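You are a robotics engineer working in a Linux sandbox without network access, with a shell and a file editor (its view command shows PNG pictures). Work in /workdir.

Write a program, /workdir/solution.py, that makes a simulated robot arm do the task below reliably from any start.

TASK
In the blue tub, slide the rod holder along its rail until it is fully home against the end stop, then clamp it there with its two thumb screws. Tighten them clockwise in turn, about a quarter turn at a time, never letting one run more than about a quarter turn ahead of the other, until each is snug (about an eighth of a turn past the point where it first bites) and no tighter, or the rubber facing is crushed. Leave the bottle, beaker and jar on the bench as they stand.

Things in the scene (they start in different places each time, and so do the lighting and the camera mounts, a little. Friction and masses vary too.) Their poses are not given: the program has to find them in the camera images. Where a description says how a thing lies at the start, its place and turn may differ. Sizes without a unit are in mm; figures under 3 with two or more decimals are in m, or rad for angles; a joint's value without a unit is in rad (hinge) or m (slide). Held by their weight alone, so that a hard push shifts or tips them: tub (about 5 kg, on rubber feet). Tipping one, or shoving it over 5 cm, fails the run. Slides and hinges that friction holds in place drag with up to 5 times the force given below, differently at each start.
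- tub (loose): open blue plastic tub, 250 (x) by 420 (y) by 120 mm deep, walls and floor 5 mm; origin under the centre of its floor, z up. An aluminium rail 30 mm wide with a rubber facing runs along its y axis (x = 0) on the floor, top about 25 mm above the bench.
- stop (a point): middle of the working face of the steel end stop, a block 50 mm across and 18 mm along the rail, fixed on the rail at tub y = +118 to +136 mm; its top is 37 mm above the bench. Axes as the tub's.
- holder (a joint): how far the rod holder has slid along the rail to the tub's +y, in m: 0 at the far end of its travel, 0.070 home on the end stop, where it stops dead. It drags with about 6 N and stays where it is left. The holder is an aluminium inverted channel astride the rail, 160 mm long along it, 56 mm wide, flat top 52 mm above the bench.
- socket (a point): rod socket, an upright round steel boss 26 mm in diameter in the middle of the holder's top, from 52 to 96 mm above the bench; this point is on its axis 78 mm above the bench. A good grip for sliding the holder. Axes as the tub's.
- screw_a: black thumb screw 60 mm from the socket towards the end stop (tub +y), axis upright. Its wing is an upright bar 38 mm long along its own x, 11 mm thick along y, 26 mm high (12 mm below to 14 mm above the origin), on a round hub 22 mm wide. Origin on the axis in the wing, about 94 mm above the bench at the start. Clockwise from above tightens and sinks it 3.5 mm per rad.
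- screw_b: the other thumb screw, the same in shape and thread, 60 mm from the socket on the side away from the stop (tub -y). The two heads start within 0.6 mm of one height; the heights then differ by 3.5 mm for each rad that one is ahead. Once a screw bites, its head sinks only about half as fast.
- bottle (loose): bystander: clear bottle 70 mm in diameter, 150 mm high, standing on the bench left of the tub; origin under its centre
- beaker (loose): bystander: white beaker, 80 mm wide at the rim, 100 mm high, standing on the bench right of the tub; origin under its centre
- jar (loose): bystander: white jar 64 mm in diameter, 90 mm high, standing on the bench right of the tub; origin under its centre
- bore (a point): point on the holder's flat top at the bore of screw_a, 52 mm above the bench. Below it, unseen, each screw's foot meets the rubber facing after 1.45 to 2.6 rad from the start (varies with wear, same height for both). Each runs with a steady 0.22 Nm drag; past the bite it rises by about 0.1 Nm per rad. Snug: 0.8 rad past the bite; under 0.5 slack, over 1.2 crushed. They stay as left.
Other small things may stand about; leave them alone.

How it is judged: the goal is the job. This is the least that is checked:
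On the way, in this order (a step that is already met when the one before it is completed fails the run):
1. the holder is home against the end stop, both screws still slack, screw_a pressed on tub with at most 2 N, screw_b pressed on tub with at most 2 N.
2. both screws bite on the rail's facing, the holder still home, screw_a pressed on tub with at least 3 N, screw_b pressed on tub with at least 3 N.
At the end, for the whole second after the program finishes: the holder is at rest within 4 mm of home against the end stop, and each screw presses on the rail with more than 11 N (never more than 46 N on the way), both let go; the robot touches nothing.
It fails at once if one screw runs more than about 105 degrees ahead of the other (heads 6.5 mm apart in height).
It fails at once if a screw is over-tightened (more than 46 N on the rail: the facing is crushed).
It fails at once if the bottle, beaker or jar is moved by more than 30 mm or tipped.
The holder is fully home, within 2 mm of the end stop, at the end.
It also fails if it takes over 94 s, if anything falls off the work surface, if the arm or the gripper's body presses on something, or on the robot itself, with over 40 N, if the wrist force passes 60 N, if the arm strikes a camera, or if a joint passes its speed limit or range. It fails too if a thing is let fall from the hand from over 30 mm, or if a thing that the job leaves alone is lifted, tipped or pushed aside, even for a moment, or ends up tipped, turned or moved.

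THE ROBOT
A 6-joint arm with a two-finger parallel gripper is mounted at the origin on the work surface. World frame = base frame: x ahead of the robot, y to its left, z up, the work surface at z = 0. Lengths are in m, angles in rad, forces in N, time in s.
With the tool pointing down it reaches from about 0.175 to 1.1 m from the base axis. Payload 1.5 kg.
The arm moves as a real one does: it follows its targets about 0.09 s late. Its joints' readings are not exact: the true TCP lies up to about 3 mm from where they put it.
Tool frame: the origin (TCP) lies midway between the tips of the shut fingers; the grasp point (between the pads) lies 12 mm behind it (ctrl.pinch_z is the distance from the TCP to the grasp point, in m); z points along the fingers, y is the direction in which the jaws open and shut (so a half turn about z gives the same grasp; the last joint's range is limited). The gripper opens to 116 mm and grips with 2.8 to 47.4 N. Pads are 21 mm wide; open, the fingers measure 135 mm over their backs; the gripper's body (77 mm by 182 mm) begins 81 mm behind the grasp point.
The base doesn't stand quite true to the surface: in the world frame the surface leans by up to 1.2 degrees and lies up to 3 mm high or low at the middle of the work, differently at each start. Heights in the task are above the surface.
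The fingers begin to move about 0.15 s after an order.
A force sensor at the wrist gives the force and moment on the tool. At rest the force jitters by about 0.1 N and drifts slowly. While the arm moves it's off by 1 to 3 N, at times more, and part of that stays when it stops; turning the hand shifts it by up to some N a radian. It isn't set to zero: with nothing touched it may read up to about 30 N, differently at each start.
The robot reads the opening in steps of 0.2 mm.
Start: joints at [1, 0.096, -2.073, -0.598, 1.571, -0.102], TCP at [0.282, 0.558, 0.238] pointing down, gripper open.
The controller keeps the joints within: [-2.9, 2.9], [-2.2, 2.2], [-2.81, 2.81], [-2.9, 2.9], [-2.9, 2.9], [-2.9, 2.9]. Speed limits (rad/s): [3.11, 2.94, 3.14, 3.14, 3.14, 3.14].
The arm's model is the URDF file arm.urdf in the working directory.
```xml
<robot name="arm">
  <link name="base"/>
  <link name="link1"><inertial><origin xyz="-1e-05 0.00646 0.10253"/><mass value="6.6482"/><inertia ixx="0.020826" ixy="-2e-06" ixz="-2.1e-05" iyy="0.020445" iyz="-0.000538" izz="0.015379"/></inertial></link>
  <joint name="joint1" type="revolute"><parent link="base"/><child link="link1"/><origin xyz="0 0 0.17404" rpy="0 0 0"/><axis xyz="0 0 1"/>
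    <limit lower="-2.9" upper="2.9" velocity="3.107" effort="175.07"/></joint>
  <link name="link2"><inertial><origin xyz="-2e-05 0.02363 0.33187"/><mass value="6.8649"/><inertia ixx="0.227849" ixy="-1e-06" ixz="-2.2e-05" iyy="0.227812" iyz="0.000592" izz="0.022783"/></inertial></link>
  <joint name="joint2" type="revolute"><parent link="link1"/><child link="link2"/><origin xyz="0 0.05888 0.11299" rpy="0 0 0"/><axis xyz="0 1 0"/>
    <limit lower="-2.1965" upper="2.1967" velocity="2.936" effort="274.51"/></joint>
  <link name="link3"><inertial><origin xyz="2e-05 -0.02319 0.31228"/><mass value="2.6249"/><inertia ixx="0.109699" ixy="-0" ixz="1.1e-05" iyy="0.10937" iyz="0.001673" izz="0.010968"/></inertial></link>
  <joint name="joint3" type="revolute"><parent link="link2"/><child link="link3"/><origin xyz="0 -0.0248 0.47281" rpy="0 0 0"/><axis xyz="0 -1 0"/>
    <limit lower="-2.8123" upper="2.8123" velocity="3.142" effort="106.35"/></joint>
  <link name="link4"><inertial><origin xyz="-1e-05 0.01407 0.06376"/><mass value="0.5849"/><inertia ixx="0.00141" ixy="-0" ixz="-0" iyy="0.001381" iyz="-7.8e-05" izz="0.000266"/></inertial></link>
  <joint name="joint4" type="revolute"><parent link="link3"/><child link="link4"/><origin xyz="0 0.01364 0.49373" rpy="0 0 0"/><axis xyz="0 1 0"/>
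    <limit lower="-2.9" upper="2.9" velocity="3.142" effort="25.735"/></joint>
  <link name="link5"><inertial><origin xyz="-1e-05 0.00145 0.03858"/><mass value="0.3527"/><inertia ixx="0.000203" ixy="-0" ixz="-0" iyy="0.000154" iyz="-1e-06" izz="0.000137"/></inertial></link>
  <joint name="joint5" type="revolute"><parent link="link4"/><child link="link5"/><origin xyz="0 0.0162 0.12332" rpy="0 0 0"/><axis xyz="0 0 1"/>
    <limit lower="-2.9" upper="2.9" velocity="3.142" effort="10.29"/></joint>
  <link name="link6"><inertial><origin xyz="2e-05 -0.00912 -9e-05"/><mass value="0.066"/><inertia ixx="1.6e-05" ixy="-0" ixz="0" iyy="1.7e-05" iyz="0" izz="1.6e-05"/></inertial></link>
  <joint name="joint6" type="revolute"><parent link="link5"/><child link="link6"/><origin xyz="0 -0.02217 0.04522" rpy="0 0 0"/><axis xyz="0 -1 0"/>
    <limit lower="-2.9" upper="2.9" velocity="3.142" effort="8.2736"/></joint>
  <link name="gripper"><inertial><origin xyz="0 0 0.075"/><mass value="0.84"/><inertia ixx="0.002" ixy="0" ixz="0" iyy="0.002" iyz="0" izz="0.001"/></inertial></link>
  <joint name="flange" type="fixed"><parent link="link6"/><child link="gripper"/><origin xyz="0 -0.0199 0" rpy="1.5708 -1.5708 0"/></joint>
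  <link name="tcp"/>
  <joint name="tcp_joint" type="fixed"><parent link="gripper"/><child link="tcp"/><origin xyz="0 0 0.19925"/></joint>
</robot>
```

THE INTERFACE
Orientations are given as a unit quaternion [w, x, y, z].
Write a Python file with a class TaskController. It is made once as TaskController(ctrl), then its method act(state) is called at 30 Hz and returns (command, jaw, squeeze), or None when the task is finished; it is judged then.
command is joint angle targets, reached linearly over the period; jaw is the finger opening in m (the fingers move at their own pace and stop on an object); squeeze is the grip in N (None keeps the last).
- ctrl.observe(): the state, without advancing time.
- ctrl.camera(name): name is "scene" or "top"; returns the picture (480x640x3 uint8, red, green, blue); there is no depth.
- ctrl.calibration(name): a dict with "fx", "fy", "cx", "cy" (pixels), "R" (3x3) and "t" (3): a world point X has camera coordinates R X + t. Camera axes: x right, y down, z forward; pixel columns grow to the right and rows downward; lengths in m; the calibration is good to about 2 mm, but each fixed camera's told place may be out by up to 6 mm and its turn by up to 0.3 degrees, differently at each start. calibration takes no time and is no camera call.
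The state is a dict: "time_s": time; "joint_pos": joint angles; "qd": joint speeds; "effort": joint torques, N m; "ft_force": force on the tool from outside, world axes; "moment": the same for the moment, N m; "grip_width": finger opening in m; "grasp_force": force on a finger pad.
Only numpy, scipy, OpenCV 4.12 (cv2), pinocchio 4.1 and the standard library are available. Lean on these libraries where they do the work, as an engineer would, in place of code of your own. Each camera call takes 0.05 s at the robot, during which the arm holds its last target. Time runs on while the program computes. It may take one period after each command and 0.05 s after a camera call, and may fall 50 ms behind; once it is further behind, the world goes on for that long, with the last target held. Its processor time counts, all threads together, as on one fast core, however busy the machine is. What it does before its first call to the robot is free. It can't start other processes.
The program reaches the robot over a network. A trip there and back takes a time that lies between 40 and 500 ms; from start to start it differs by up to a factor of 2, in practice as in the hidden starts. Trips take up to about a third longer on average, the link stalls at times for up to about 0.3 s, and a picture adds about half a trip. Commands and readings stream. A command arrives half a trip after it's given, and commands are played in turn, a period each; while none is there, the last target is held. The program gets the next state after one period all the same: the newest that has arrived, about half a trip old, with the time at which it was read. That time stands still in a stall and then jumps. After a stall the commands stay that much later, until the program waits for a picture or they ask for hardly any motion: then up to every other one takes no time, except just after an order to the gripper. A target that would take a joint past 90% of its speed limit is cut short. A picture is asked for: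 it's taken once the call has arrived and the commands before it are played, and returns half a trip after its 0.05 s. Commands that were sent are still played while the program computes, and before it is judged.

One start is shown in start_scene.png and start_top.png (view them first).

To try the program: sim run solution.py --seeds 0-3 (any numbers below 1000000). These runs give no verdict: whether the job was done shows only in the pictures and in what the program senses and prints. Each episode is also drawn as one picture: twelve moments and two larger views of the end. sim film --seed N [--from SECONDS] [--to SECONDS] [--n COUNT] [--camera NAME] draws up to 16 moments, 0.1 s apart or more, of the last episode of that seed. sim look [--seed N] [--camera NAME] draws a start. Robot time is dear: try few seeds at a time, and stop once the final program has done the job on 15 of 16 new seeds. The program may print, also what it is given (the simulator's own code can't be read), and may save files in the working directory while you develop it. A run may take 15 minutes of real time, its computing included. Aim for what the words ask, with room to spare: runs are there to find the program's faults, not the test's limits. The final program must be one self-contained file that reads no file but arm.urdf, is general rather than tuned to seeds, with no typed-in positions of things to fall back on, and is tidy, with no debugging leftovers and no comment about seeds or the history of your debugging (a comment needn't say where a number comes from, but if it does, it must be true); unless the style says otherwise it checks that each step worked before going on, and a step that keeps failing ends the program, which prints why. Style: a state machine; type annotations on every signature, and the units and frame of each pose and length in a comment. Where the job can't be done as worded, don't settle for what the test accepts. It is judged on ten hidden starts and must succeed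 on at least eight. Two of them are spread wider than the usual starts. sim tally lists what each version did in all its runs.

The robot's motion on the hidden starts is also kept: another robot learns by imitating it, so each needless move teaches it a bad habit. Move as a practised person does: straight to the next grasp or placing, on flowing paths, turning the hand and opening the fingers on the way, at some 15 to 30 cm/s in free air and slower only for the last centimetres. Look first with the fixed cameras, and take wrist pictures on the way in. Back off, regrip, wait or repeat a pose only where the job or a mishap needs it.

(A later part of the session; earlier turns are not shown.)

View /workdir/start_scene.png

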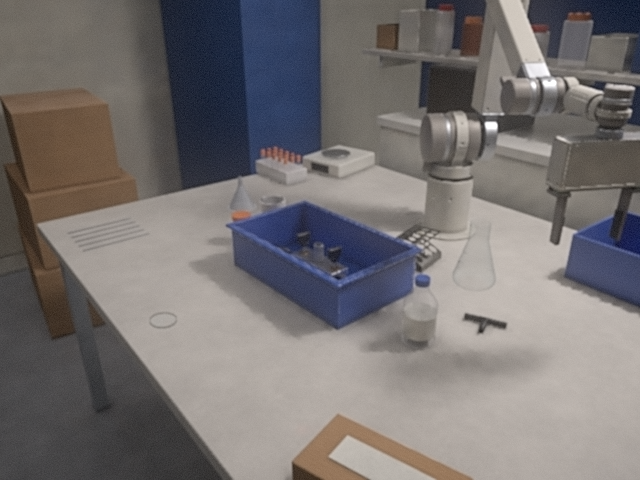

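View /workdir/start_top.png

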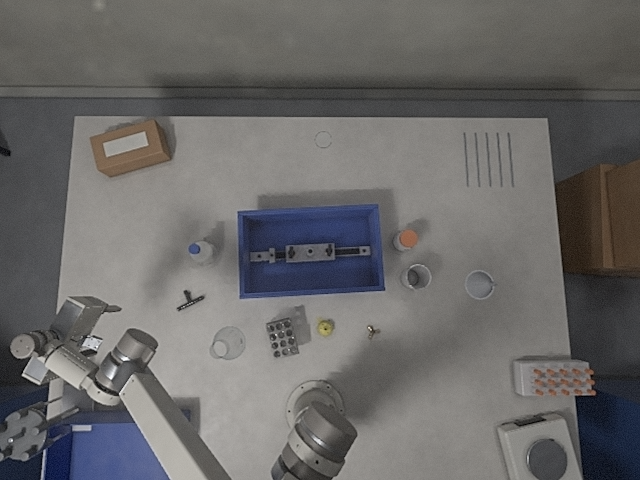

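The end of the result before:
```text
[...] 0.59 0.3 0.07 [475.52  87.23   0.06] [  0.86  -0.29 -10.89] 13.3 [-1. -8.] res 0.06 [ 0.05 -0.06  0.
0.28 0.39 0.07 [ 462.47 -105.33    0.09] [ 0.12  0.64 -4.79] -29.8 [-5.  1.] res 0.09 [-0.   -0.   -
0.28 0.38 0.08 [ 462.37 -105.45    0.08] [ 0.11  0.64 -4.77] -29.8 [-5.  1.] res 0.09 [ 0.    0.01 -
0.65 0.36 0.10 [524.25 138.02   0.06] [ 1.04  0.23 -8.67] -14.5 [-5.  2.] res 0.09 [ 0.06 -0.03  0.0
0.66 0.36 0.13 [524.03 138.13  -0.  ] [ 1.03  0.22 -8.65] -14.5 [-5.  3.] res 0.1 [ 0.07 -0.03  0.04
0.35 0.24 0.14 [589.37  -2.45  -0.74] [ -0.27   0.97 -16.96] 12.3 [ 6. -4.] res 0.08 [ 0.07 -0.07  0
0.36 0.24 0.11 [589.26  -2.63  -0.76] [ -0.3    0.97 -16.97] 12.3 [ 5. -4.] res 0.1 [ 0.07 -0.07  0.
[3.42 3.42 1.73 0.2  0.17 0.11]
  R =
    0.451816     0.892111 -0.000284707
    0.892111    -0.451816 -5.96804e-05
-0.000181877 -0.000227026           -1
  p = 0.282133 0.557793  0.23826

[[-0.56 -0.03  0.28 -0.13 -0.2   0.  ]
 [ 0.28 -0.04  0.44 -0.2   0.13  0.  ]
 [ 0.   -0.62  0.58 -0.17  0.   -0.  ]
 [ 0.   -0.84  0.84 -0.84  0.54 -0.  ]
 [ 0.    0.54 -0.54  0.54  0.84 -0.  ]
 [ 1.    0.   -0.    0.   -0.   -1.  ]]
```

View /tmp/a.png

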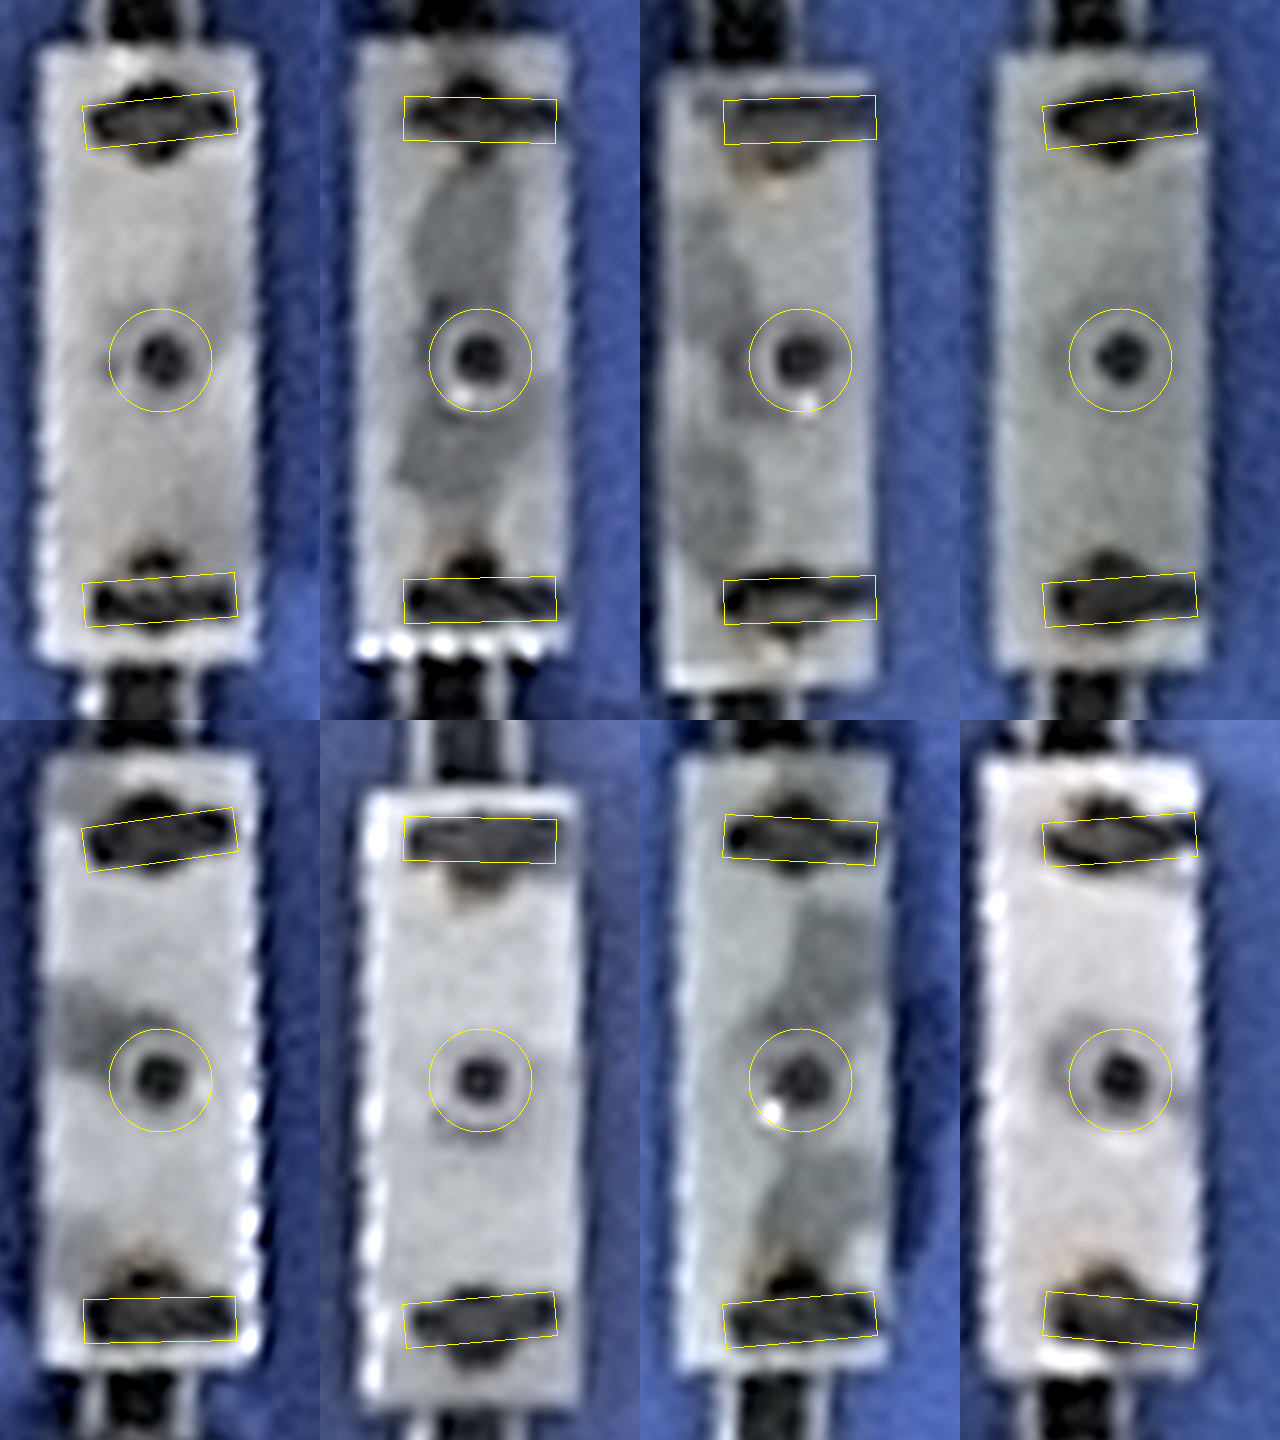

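```bash
cd /workdir; cat > p_arm.py <<'E'
# ---------------------------------------------------------------- the arm
PERIOD = 1 / 30
JOINT_LIMIT = np.array([2.9, 2.19, 2.81, 2.9, 2.9, 2.9])
POINTING_DOWN = np.diag([1.0, -1.0, -1.0])


def ease(s: float) -> float:
    """Minimum-jerk step from 0 to 1."""
    s = min(max(s, 0.0), 1.0)
    return s ** 3 * (10 - 15 * s + 6 * s * s)


class Arm:
    """Kinematics. A hand pose is [x, y, z, yaw]: the TCP (m) and its x axis (rad), tub frame."""

    def __init__(self) -> None:
        self.model = pin.buildModelFromUrdf(str(Path(__file__).with_name("arm.urdf")))
        self.data = self.model.createData()
        self.tcp = self.model.getFrameId("tcp")

    def forward(self, joints: Array) -> pin.SE3:
        """Tool -> world, m."""
        pin.framesForwardKinematics(self.model, self.data, joints)
        return self.data.oMf[self.tcp].copy()

    def inverse(self, goal: pin.SE3, joints: Array) -> Array:
        """The joint angles nearest to `joints` that put the tool at `goal` (tool -> world, m)."""
        for _ in range(20):
            error = pin.log6(self.forward(joints).actInv(goal)).vector
            if np.abs(error).max() < 1e-6 and np.all(np.abs(joints) < JOINT_LIMIT):
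                return joints
            jacobian = pin.computeFrameJacobian(self.model, self.data, joints, self.tcp)
            joints = joints + np.linalg.solve(jacobian, error)
        raise Failure("the hand's next pose is out of reach")


E
cat p_head.py p_vision.py p_arm.py > exp1.py; cat >> exp1.py <<'E'
import pickle,time
class TaskController:
    def __init__(s,ctrl):
        s.c=ctrl; s.arm=Arm(); s.g=s.run(); s.log=[]; s.tag=''; s.jaw=.116; s.sq=3.; s.tare=np.zeros(6)
    def act(s,st):
        s.st=st
        try:
            if s.log or hasattr(s,'tub'): pass
            next(s.g)
        except StopIteration:
            pickle.dump(dict(log=s.log,tub=s.tub.homogeneous),open(f'/workdir/data/e{int(s.tub.translation[0]*1e4)}.pkl','wb')); return None
        s.q=s.arm.inverse(s.tub*pin.SE3(pin.utils.rotate('z',s.p[3])@POINTING_DOWN,s.p[:3].copy()),s.q) if s.tag!='go0' else s.q
        s.log.append(dict(st,tag=s.tag,cmd=s.p.copy(),pose=s.pose(),w=s.raw(),tare=s.tare.copy(),jaw=s.jaw,sq=s.sq,qc=s.q))
        return s.q,s.jaw,s.sq
    def pose(s):
        T=s.tub.actInv(s.arm.forward(s.st['joint_pos'])); y=np.arctan2(T.rotation[1,0],T.rotation[0,0])
        if hasattr(s,'p'): y=s.p[3]+(y-s.p[3]+np.pi)%(2*np.pi)-np.pi
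        return np.r_[T.translation,y]
    def raw(s): return np.r_[s.st['ft_force']@s.tub.rotation,s.st['moment']@s.tub.rotation]
    def w(s): return s.raw()-s.tare
    def wait(s,T):
        for _ in range(int(T*30)): yield
    def move(s,g,T):
        p=s.p.copy(); n=int(T*30)
        for i in range(n): s.p=p+(g-p)*ease((i+1)/n); yield
    def hop(s,g,z,T):
        p=s.p.copy(); n=int(T*30)
        for i in range(n):
            u=(i+1)/n; s.p=p+(g-p)*ease((u-.2)/.6); s.p[2]=p[2]+(z-p[2])*ease(u/.4)+(g[2]-z)*ease((u-.6)/.4); yield
    def pinch(s,size,name,sq):
        s.tag=name+'_still'; yield from s.wait(.5)
        s.tare=np.mean([l['w'] for l in s.log[-6:]],0); s.tag=name+'_pinch'; s.jaw=0; s.sq=3
        yield from s.wait(1.3)
        ax=np.array([-np.sin(s.p[3]),np.cos(s.p[3]),0,0]); f=s.w()[:3]@ax[:3]
        off=(s.st['grip_width']-size)/2*np.sign(f); print(name,s.st['grip_width'],s.w().round(3),off)
        s.tag=name+'_centre'; yield from s.move(s.p+ax*off,.4); yield from s.wait(.4)
        s.tag=name+'_firm'; s.sq=sq; yield from s.wait(.6)
    def run(s):
        sc=find_scene(View.take(s.c,'top',1),View.take(s.c,'scene',1)); s.tub=sc.tub; s.q=s.st['joint_pos']; s.p=s.pose(); print(sc)
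        p=s.p.copy(); g=np.array([0,sc.socket_y,.070,np.pi/2]); s.tag='go'; s.jaw=.06; n=100
        for i in range(n):
            u=(i+1)/n; s.p=p+(g-p)*ease(u/.8); s.p[2]=p[2]+(g[2]-p[2])*ease((u-.45)/.55); yield
        yield from s.pinch(.026,'sock',40)
        s.tag='slide'; yield from s.move(s.p+[0,HOME_Y-sc.socket_y-.004,0,0],1.2)
        s.tag='creep'; F=[]
        for i in range(90):
            s.p[1]+=.005/30; yield
            F.append(s.w()[1])
            if i>10 and F[-1]<np.mean(F[5:10])-10: break
        yield from s.wait(.4); home=s.pose(); print('home',home,s.w())
        xy=[np.array([home[0],HOME_Y+.06]),np.array([home[0],HOME_Y-.06])]; ang=[0,0]
        for k in range(4):
            j=k%2; s.tag=f'open{k}'; s.jaw=.045 if k==0 else .036; yield from s.wait(.6)
            yaw=sc.wing_angles[j]-ang[j]+(np.pi if k>1 else 0)
            s.tag=f'hop{k}'; yield from s.hop(np.r_[xy[j],WING_Z-.005-.0035*ang[j],yaw],.125,3.2 if k==2 else 2.2)
            yield from s.pinch(.011,f'w{k}',40)
            s.tag=f'turn{k}'; n=90; p=s.p.copy(); off=np.zeros(4)
            for i in range(n+12):
                u=np.clip((i+1)/n,0,1); a=1.45*u
                off[:3]+=s.w()[:3]*[1,1,0]*.0001/30
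                s.p=p+off+[0,0,-.0035*a,-a]; yield
                if np.linalg.norm(s.w()[:3])>35: print('force');return
            ang[j]+=1.45; xy[j]=s.p[:2].copy()
        s.tag='end'; s.jaw=.036; yield from s.wait(.6); yield from s.move(s.p+[0,0,.08,0],1)
E
sim run exp1.py --seeds 0-1; ls data
cat > plot.py <<'E'
import cv2,numpy as np
COL=[(200,0,0),(0,150,0),(0,0,220),(0,150,200),(150,0,150),(150,150,0),(0,0,0),(120,120,120)]
def panel(series,title,W=1800,H=200,marks=(),yl=None):
    im=np.full((H,W,3),255,'u1'); xs=np.concatenate([s[0] for s in series]); ys=np.concatenate([s[1] for s in series])
    x0,x1=xs.min(),xs.max(); y0,y1=yl or (ys.min(),ys.max()+1e-9)
    X=lambda x:55+(x-x0)/(x1-x0)*(W-60); Y=lambda y:H-15-(y-y0)/(y1-y0)*(H-30)
    def ticks(a,b,n):
        r=(b-a)/n; m=10**np.floor(np.log10(r)); st=m*min(k for k in(1,2,5,10) if k*m>=r); return np.arange(np.ceil(a/st)*st,b,st)
    for y in ticks(y0,y1,H//25): cv2.line(im,(55,int(Y(y))),(W,int(Y(y))),(225,)*3); cv2.putText(im,f'{round(y,6):g}',(2,int(Y(y))+4),0,.38,(0,0,0))
    for x in ticks(x0,x1,W//50): cv2.line(im,(int(X(x)),0),(int(X(x)),H-15),(235,)*3); cv2.putText(im,f'{round(x,6):g}',(int(X(x))-8,H-3),0,.38,(0,0,0))
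    for i,(x,t) in enumerate(marks): cv2.line(im,(int(X(x)),0),(int(X(x)),H),(170,170,255)); cv2.putText(im,t,(int(X(x)),24+10*(i%3)),0,.33,(80,80,80))
    for i,s in enumerate(series): cv2.polylines(im,[np.c_[X(s[0]),Y(s[1])].clip(-9e3,9e3).astype('i4')],False,COL[(s[2] if len(s)>2 else i)%8],1,cv2.LINE_AA)
    cv2.putText(im,title,(60,12),0,.45,(0,0,0)); return im
def timeplot(f,out,t0=0,t1=999):
    import pickle
    L=[l for l in pickle.load(open(f,'rb'))['log'][1:] if t0<l['time_s']<t1]; g=lambda k:np.array([l[k] for l in L]); t=g('time_s'); w=g('w')-g('tare')
    m=[(t[i],L[i]['tag']) for i in range(1,len(L)) if L[i]['tag']!=L[i-1]['tag']]
    e=(g('cmd')-g('pose'))
    P=[panel([(t,w[:,i]) for i in range(3)],'F xyz (blue green red)',marks=m,H=280),panel([(t,w[:,i]) for i in(3,4)],'Mxy',marks=m),panel([(t,w[:,5]),(t,g('effort')[:,5])],'Mz, eff6',marks=m,H=280),
       panel([(t,g('grip_width')*1e3),(t,g('grasp_force'))],'width, grasp',marks=m,yl=(0,62)),panel([(t,e[:,i]*1e3) for i in range(3)],'cmd-pose',marks=m,yl=(-3,3))]
    cv2.imwrite(out,np.vstack(P))
E
python -c "
import plot,glob
for f,o in zip(sorted(glob.glob('data/e*')),'ab'): plot.timeplot(f,f'/tmp/{o}.png',3.5)"
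```

View /tmp/a.png

View /tmp/b.png

```text
seed 0: ran (47.74 s, 0.08 s of it while the program computed)
  peaks (forces smoothed over 0.04 s; joint_speed as a share of its limit): {'wrist_N': 43.16, 'joint_speed': 0.9}
  printed:
    0.5 0.28 Scene(tub=SE3(array([[ 0.94198143,  0.33563496,  0.00449026,  0.47225337],[-0.33552287,  0.94188757, -0.01649892,  0.00367832],[-0.00976694,  0.01403509,  0.9998538 ,  0.00131653],[ 0. ,  0. ,  0. ,  1. ]])), socket_y=0.006250000000000033, wing_angles=[-0.08726646259971647, -0.12217304763960307])
    sock 0.03096 [ 6.139e+00  5.290e-01 -5.106e+00  6.700e-02 -1.188e+00 -5.000e-03] -0.0024800000000000013
    home [1.53937486e-03 3.75956688e-02 6.95922891e-02 1.56776505e+00] [-12.10863833 -27.08997109  31.88716101  -5.42111692   3.05868902
       0.1563978 ]
    w0 0.013244 [ 3.512  5.734 -3.869  1.175 -0.643  0.045] 0.0011220000000000006
    w1 0.014448 [ 0.692  5.403 -2.368  1.209 -0.093  0.053] 0.0017240000000000007
    w2 0.014620000000000001 [-6.073 -0.636  5.345 -0.045  1.274  0.064] 0.0018100000000000008
    w3 0.015308 [-6.259  0.79   5.417  0.181  1.279  0.046] 0.0021540000000000005
    force
seed 1: ran (52.55 s, 0.06 s of it while the program computed)
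  peaks (forces smoothed over 0.04 s; joint_speed as a share of its limit): {'wrist_N': 50.11, 'joint_speed': 0.9}
  printed:
    0.38 0.28 Scene(tub=SE3(array([[ 0.95126442, -0.30809166,  0.01324855,  0.49652977],[ 0.3081926 ,  0.95130274, -0.00635676,  0.07194634],[-0.01064491,  0.01013007,  0.99989203, -0.00191405],[ 0. ,  0. ,  0. ,  1. ]])), socket_y=-0.025499999999999995, wing_angles=[-0.06981317007977318, -0.10471975511965978])
    sock 0.032508 [ 5.644 -1.422 -6.367 -0.222 -1.128  0.021] -0.0032540000000000017
    home [0.00265813 0.03915893 0.06922989 1.56610075] [-22.68873017 -24.08492432  33.03626173  -4.9344912    4.80451713
      -0.08196997]
    w0 0.014792000000000001 [-0.367 -5.999 -0.275 -1.255  0.074  0.054] -0.001896000000000001
    w1 0.014104 [ 0.149 -5.738 -1.97  -1.257 -0.049  0.067] -0.0015520000000000004
    w2 0.011352000000000001 [-3.447 -0.726  6.458 -0.148  0.782  0.05 ] 0.0001760000000000008
    w3 0.011696 [-1.984 -0.356  3.05  -0.004  0.503  0.043] 0.0003480000000000002
seed 0 drawn, picture: /workdir/pics/film_10_0.png
seed 1 drawn, picture: /workdir/pics/film_10_1.png
2 run
e4722.pkl
e4965.pkl
g1799219266312.pkl
g1799219266644.pkl
g1799219266656.pkl
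g1799219266685.pkl
g1799219274162.pkl
g1799219274551.pkl
g1799219274578.pkl
g1799219275157.pkl
```

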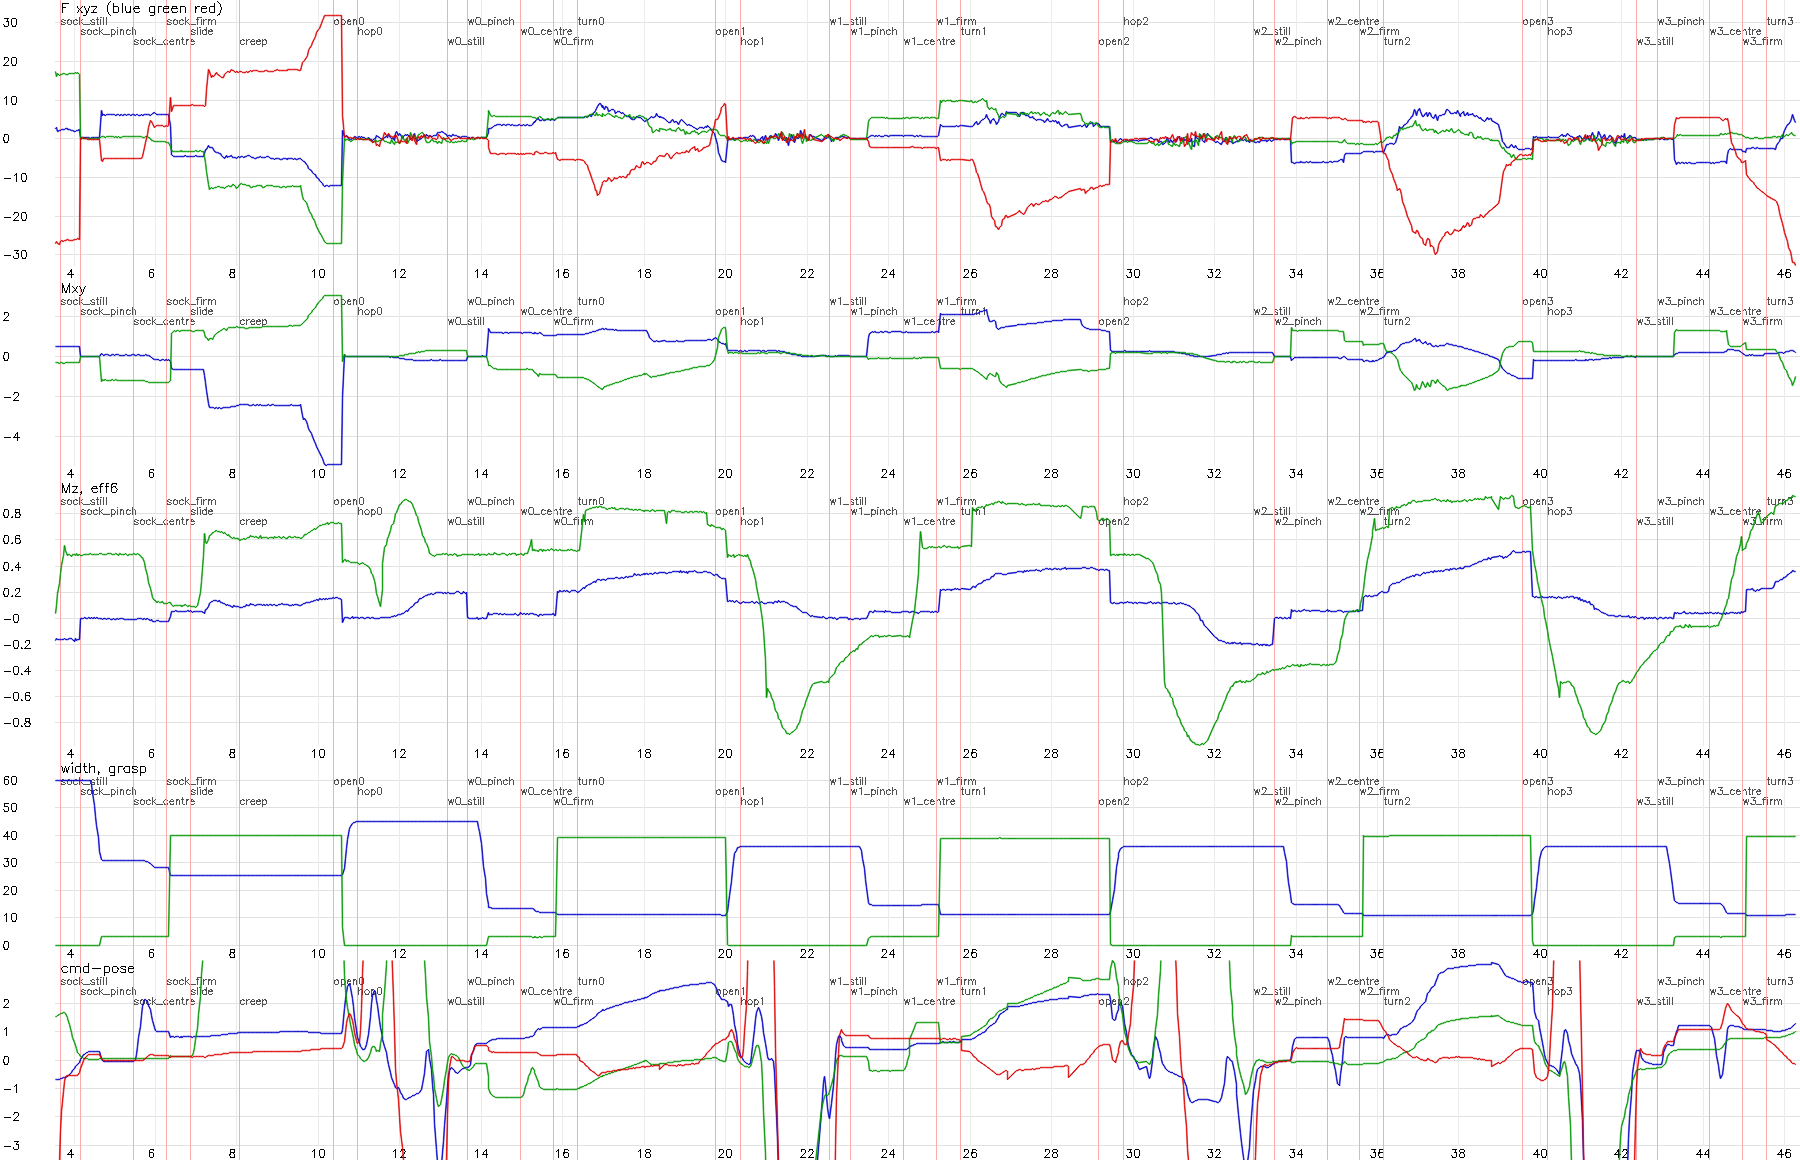

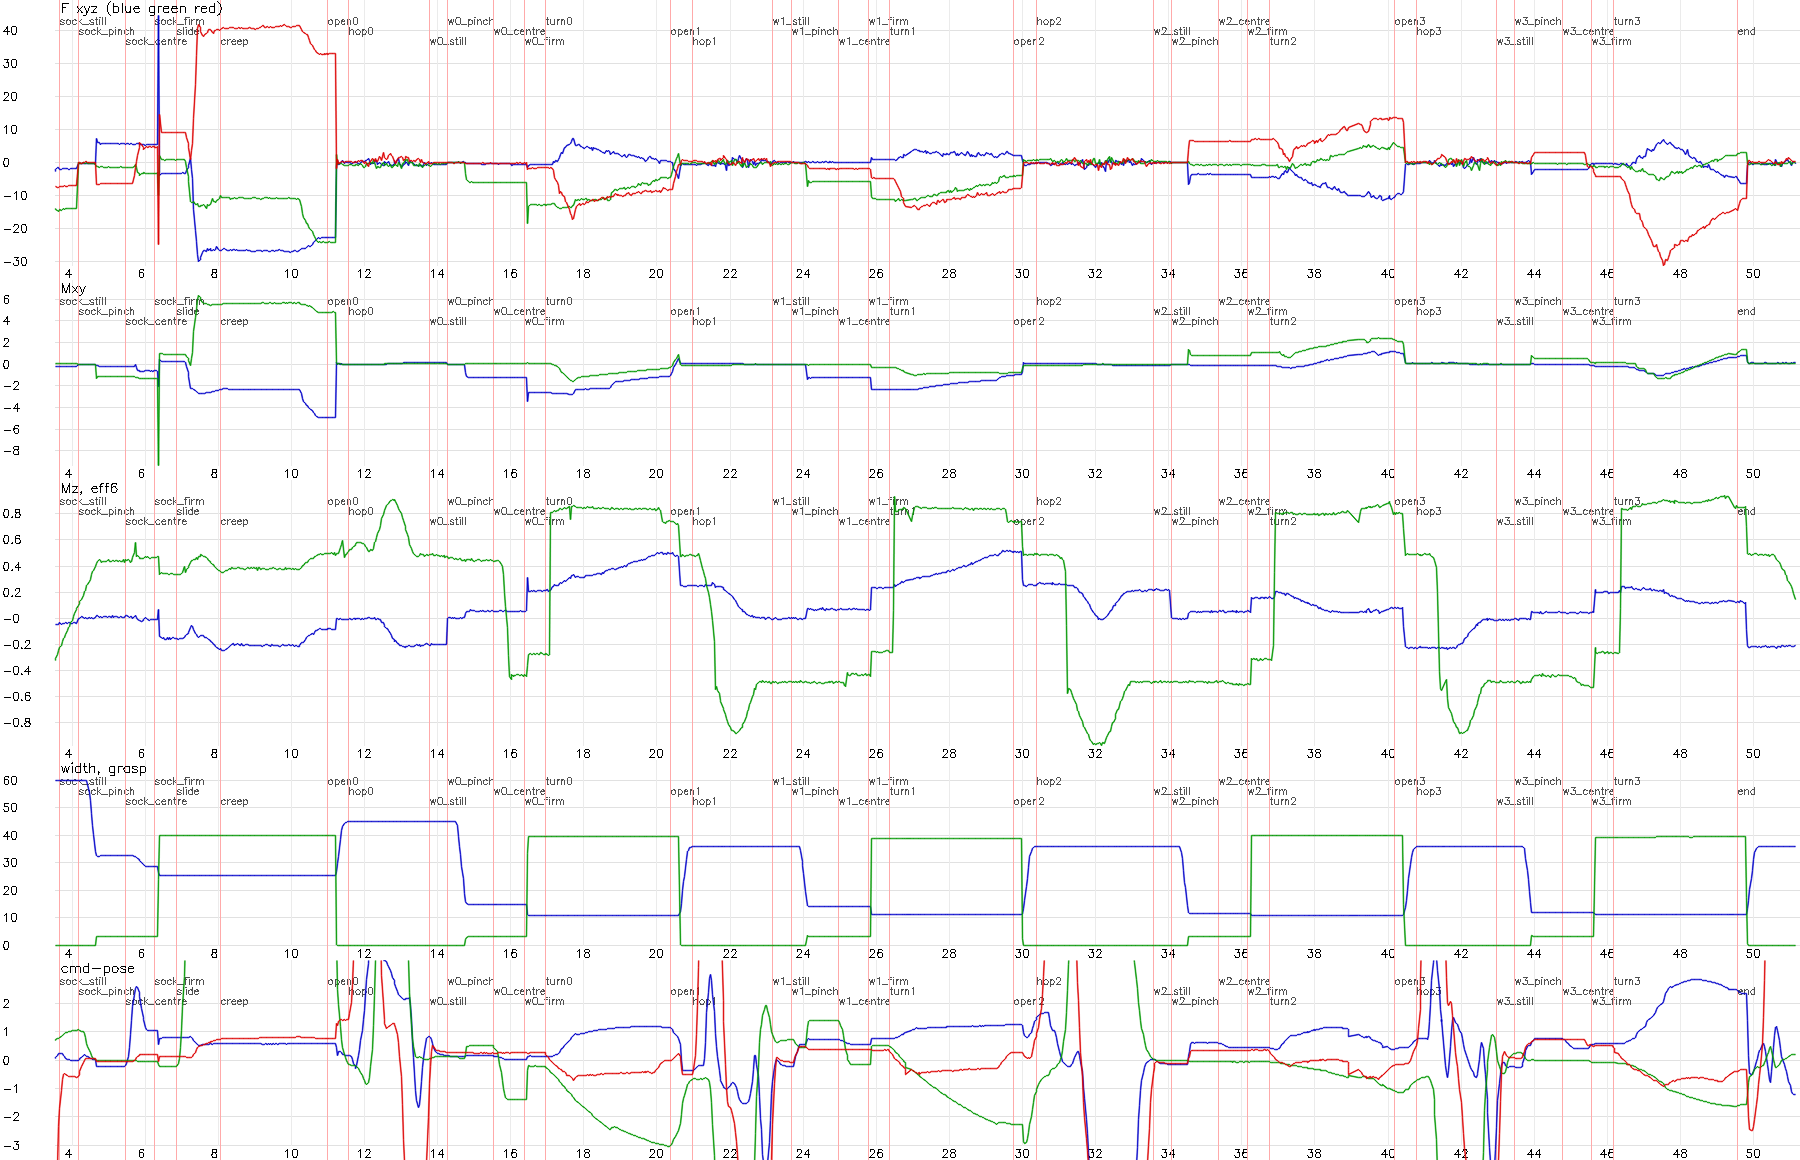

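```bash
cd /workdir; cat > /tmp/j.py <<'E'
import sys; sys.path.insert(0,'/workdir')
import pickle,numpy as np,cv2,pinocchio as pin
from plot import *
m=pin.buildModelFromUrdf('arm.urdf');d=m.createData()
L=[l for l in pickle.load(open('data/e4965.pkl','rb'))['log'][1:] if 3<l['time_s']<22]; g=lambda k:np.array([l[k] for l in L]); t=g('time_s')
mk=[(t[i],L[i]['tag']) for i in range(1,len(L)) if L[i]['tag']!=L[i-1]['tag']]
q=g('joint_pos');qc=g('qc');G=np.array([pin.computeGeneralizedGravity(m,d,x).copy() for x in q]); ef=g('effort')-G
P=[]
for j in range(5):
    P+=[panel([(t,(qc-q)[:,j]*1e3),(t,g('qd')[:,j]*100)],f'e{j+1} mrad, qd*100',marks=mk,yl=(-8,8),H=170),panel([(t,ef[:,j])],'eff',H=120)]
cv2.imwrite('/tmp/a.png',np.vstack(P))
P=[]
for f in('e4722','e4965'):
    L=pickle.load(open(f'data/{f}.pkl','rb'))['log'][1:]; w=g('w'); y=g('pose')[:,3]; tag=g('tag')
    free=np.array([x.startswith('hop') or x.endswith('still') for x in tag])
    A=np.c_[np.ones(len(y)),np.cos(y),np.sin(y)]; c=np.linalg.lstsq(A[free],w[free],rcond=None)[0]; r=w-A@c; print(c.round(3),r[free].std(0))
    row=[panel([(y[free],w[free,5]),(y[free],r[free,5])],'free Mz',W=500,H=450)]
    S=[];S2=[]
    for k in range(4):
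        i=tag==f'turn{k}'; a=y[i][0]-y[i]+1.45*(k//2); S+=[(a,r[i,5]-.0035*0*r[i,2],k)]; S2+=[(a,r[i,5]+.0035*r[i,2],k)]
    row+=[panel(S,'Mz',W=700,H=450,yl=(.1,.4)),panel(S2,'Mz+pFz',W=700,H=450,yl=(.1,.4))]; P.append(np.hstack(row))
cv2.imwrite('/tmp/b.png',np.vstack(P))
E
python /tmp/j.py
```

View /tmp/a.png

View /tmp/b.png

View /workdir/pics/film_10_1.png

```text
[[ 2.5700e+00  1.6232e+01 -2.5956e+01  5.3700e-01 -9.3000e-02 -3.0000e-03]
 [ 4.1700e-01  4.3300e-01  1.3900e-01 -2.3500e-01  4.6000e-02  2.1000e-02]
 [-9.9000e-02  4.2200e-01 -4.2000e-02 -3.9000e-02 -2.3300e-01 -1.5700e-01]] [0.55135568 0.63254308 0.62217316 0.0147913  0.01106403 0.00646715]
[[-2.2560e+00 -1.4252e+01 -6.3830e+00 -9.2000e-02  1.4000e-02 -5.0000e-03]
 [-3.0000e-02 -2.9800e-01  1.2100e-01  3.2000e-02  9.1000e-02 -2.3800e-01]
 [ 2.9900e-01 -1.5300e-01  1.0800e-01 -9.3000e-02  2.9000e-02 -3.1000e-02]] [0.56594018 0.57058554 0.69736411 0.01198175 0.00763986 0.00586861]
```

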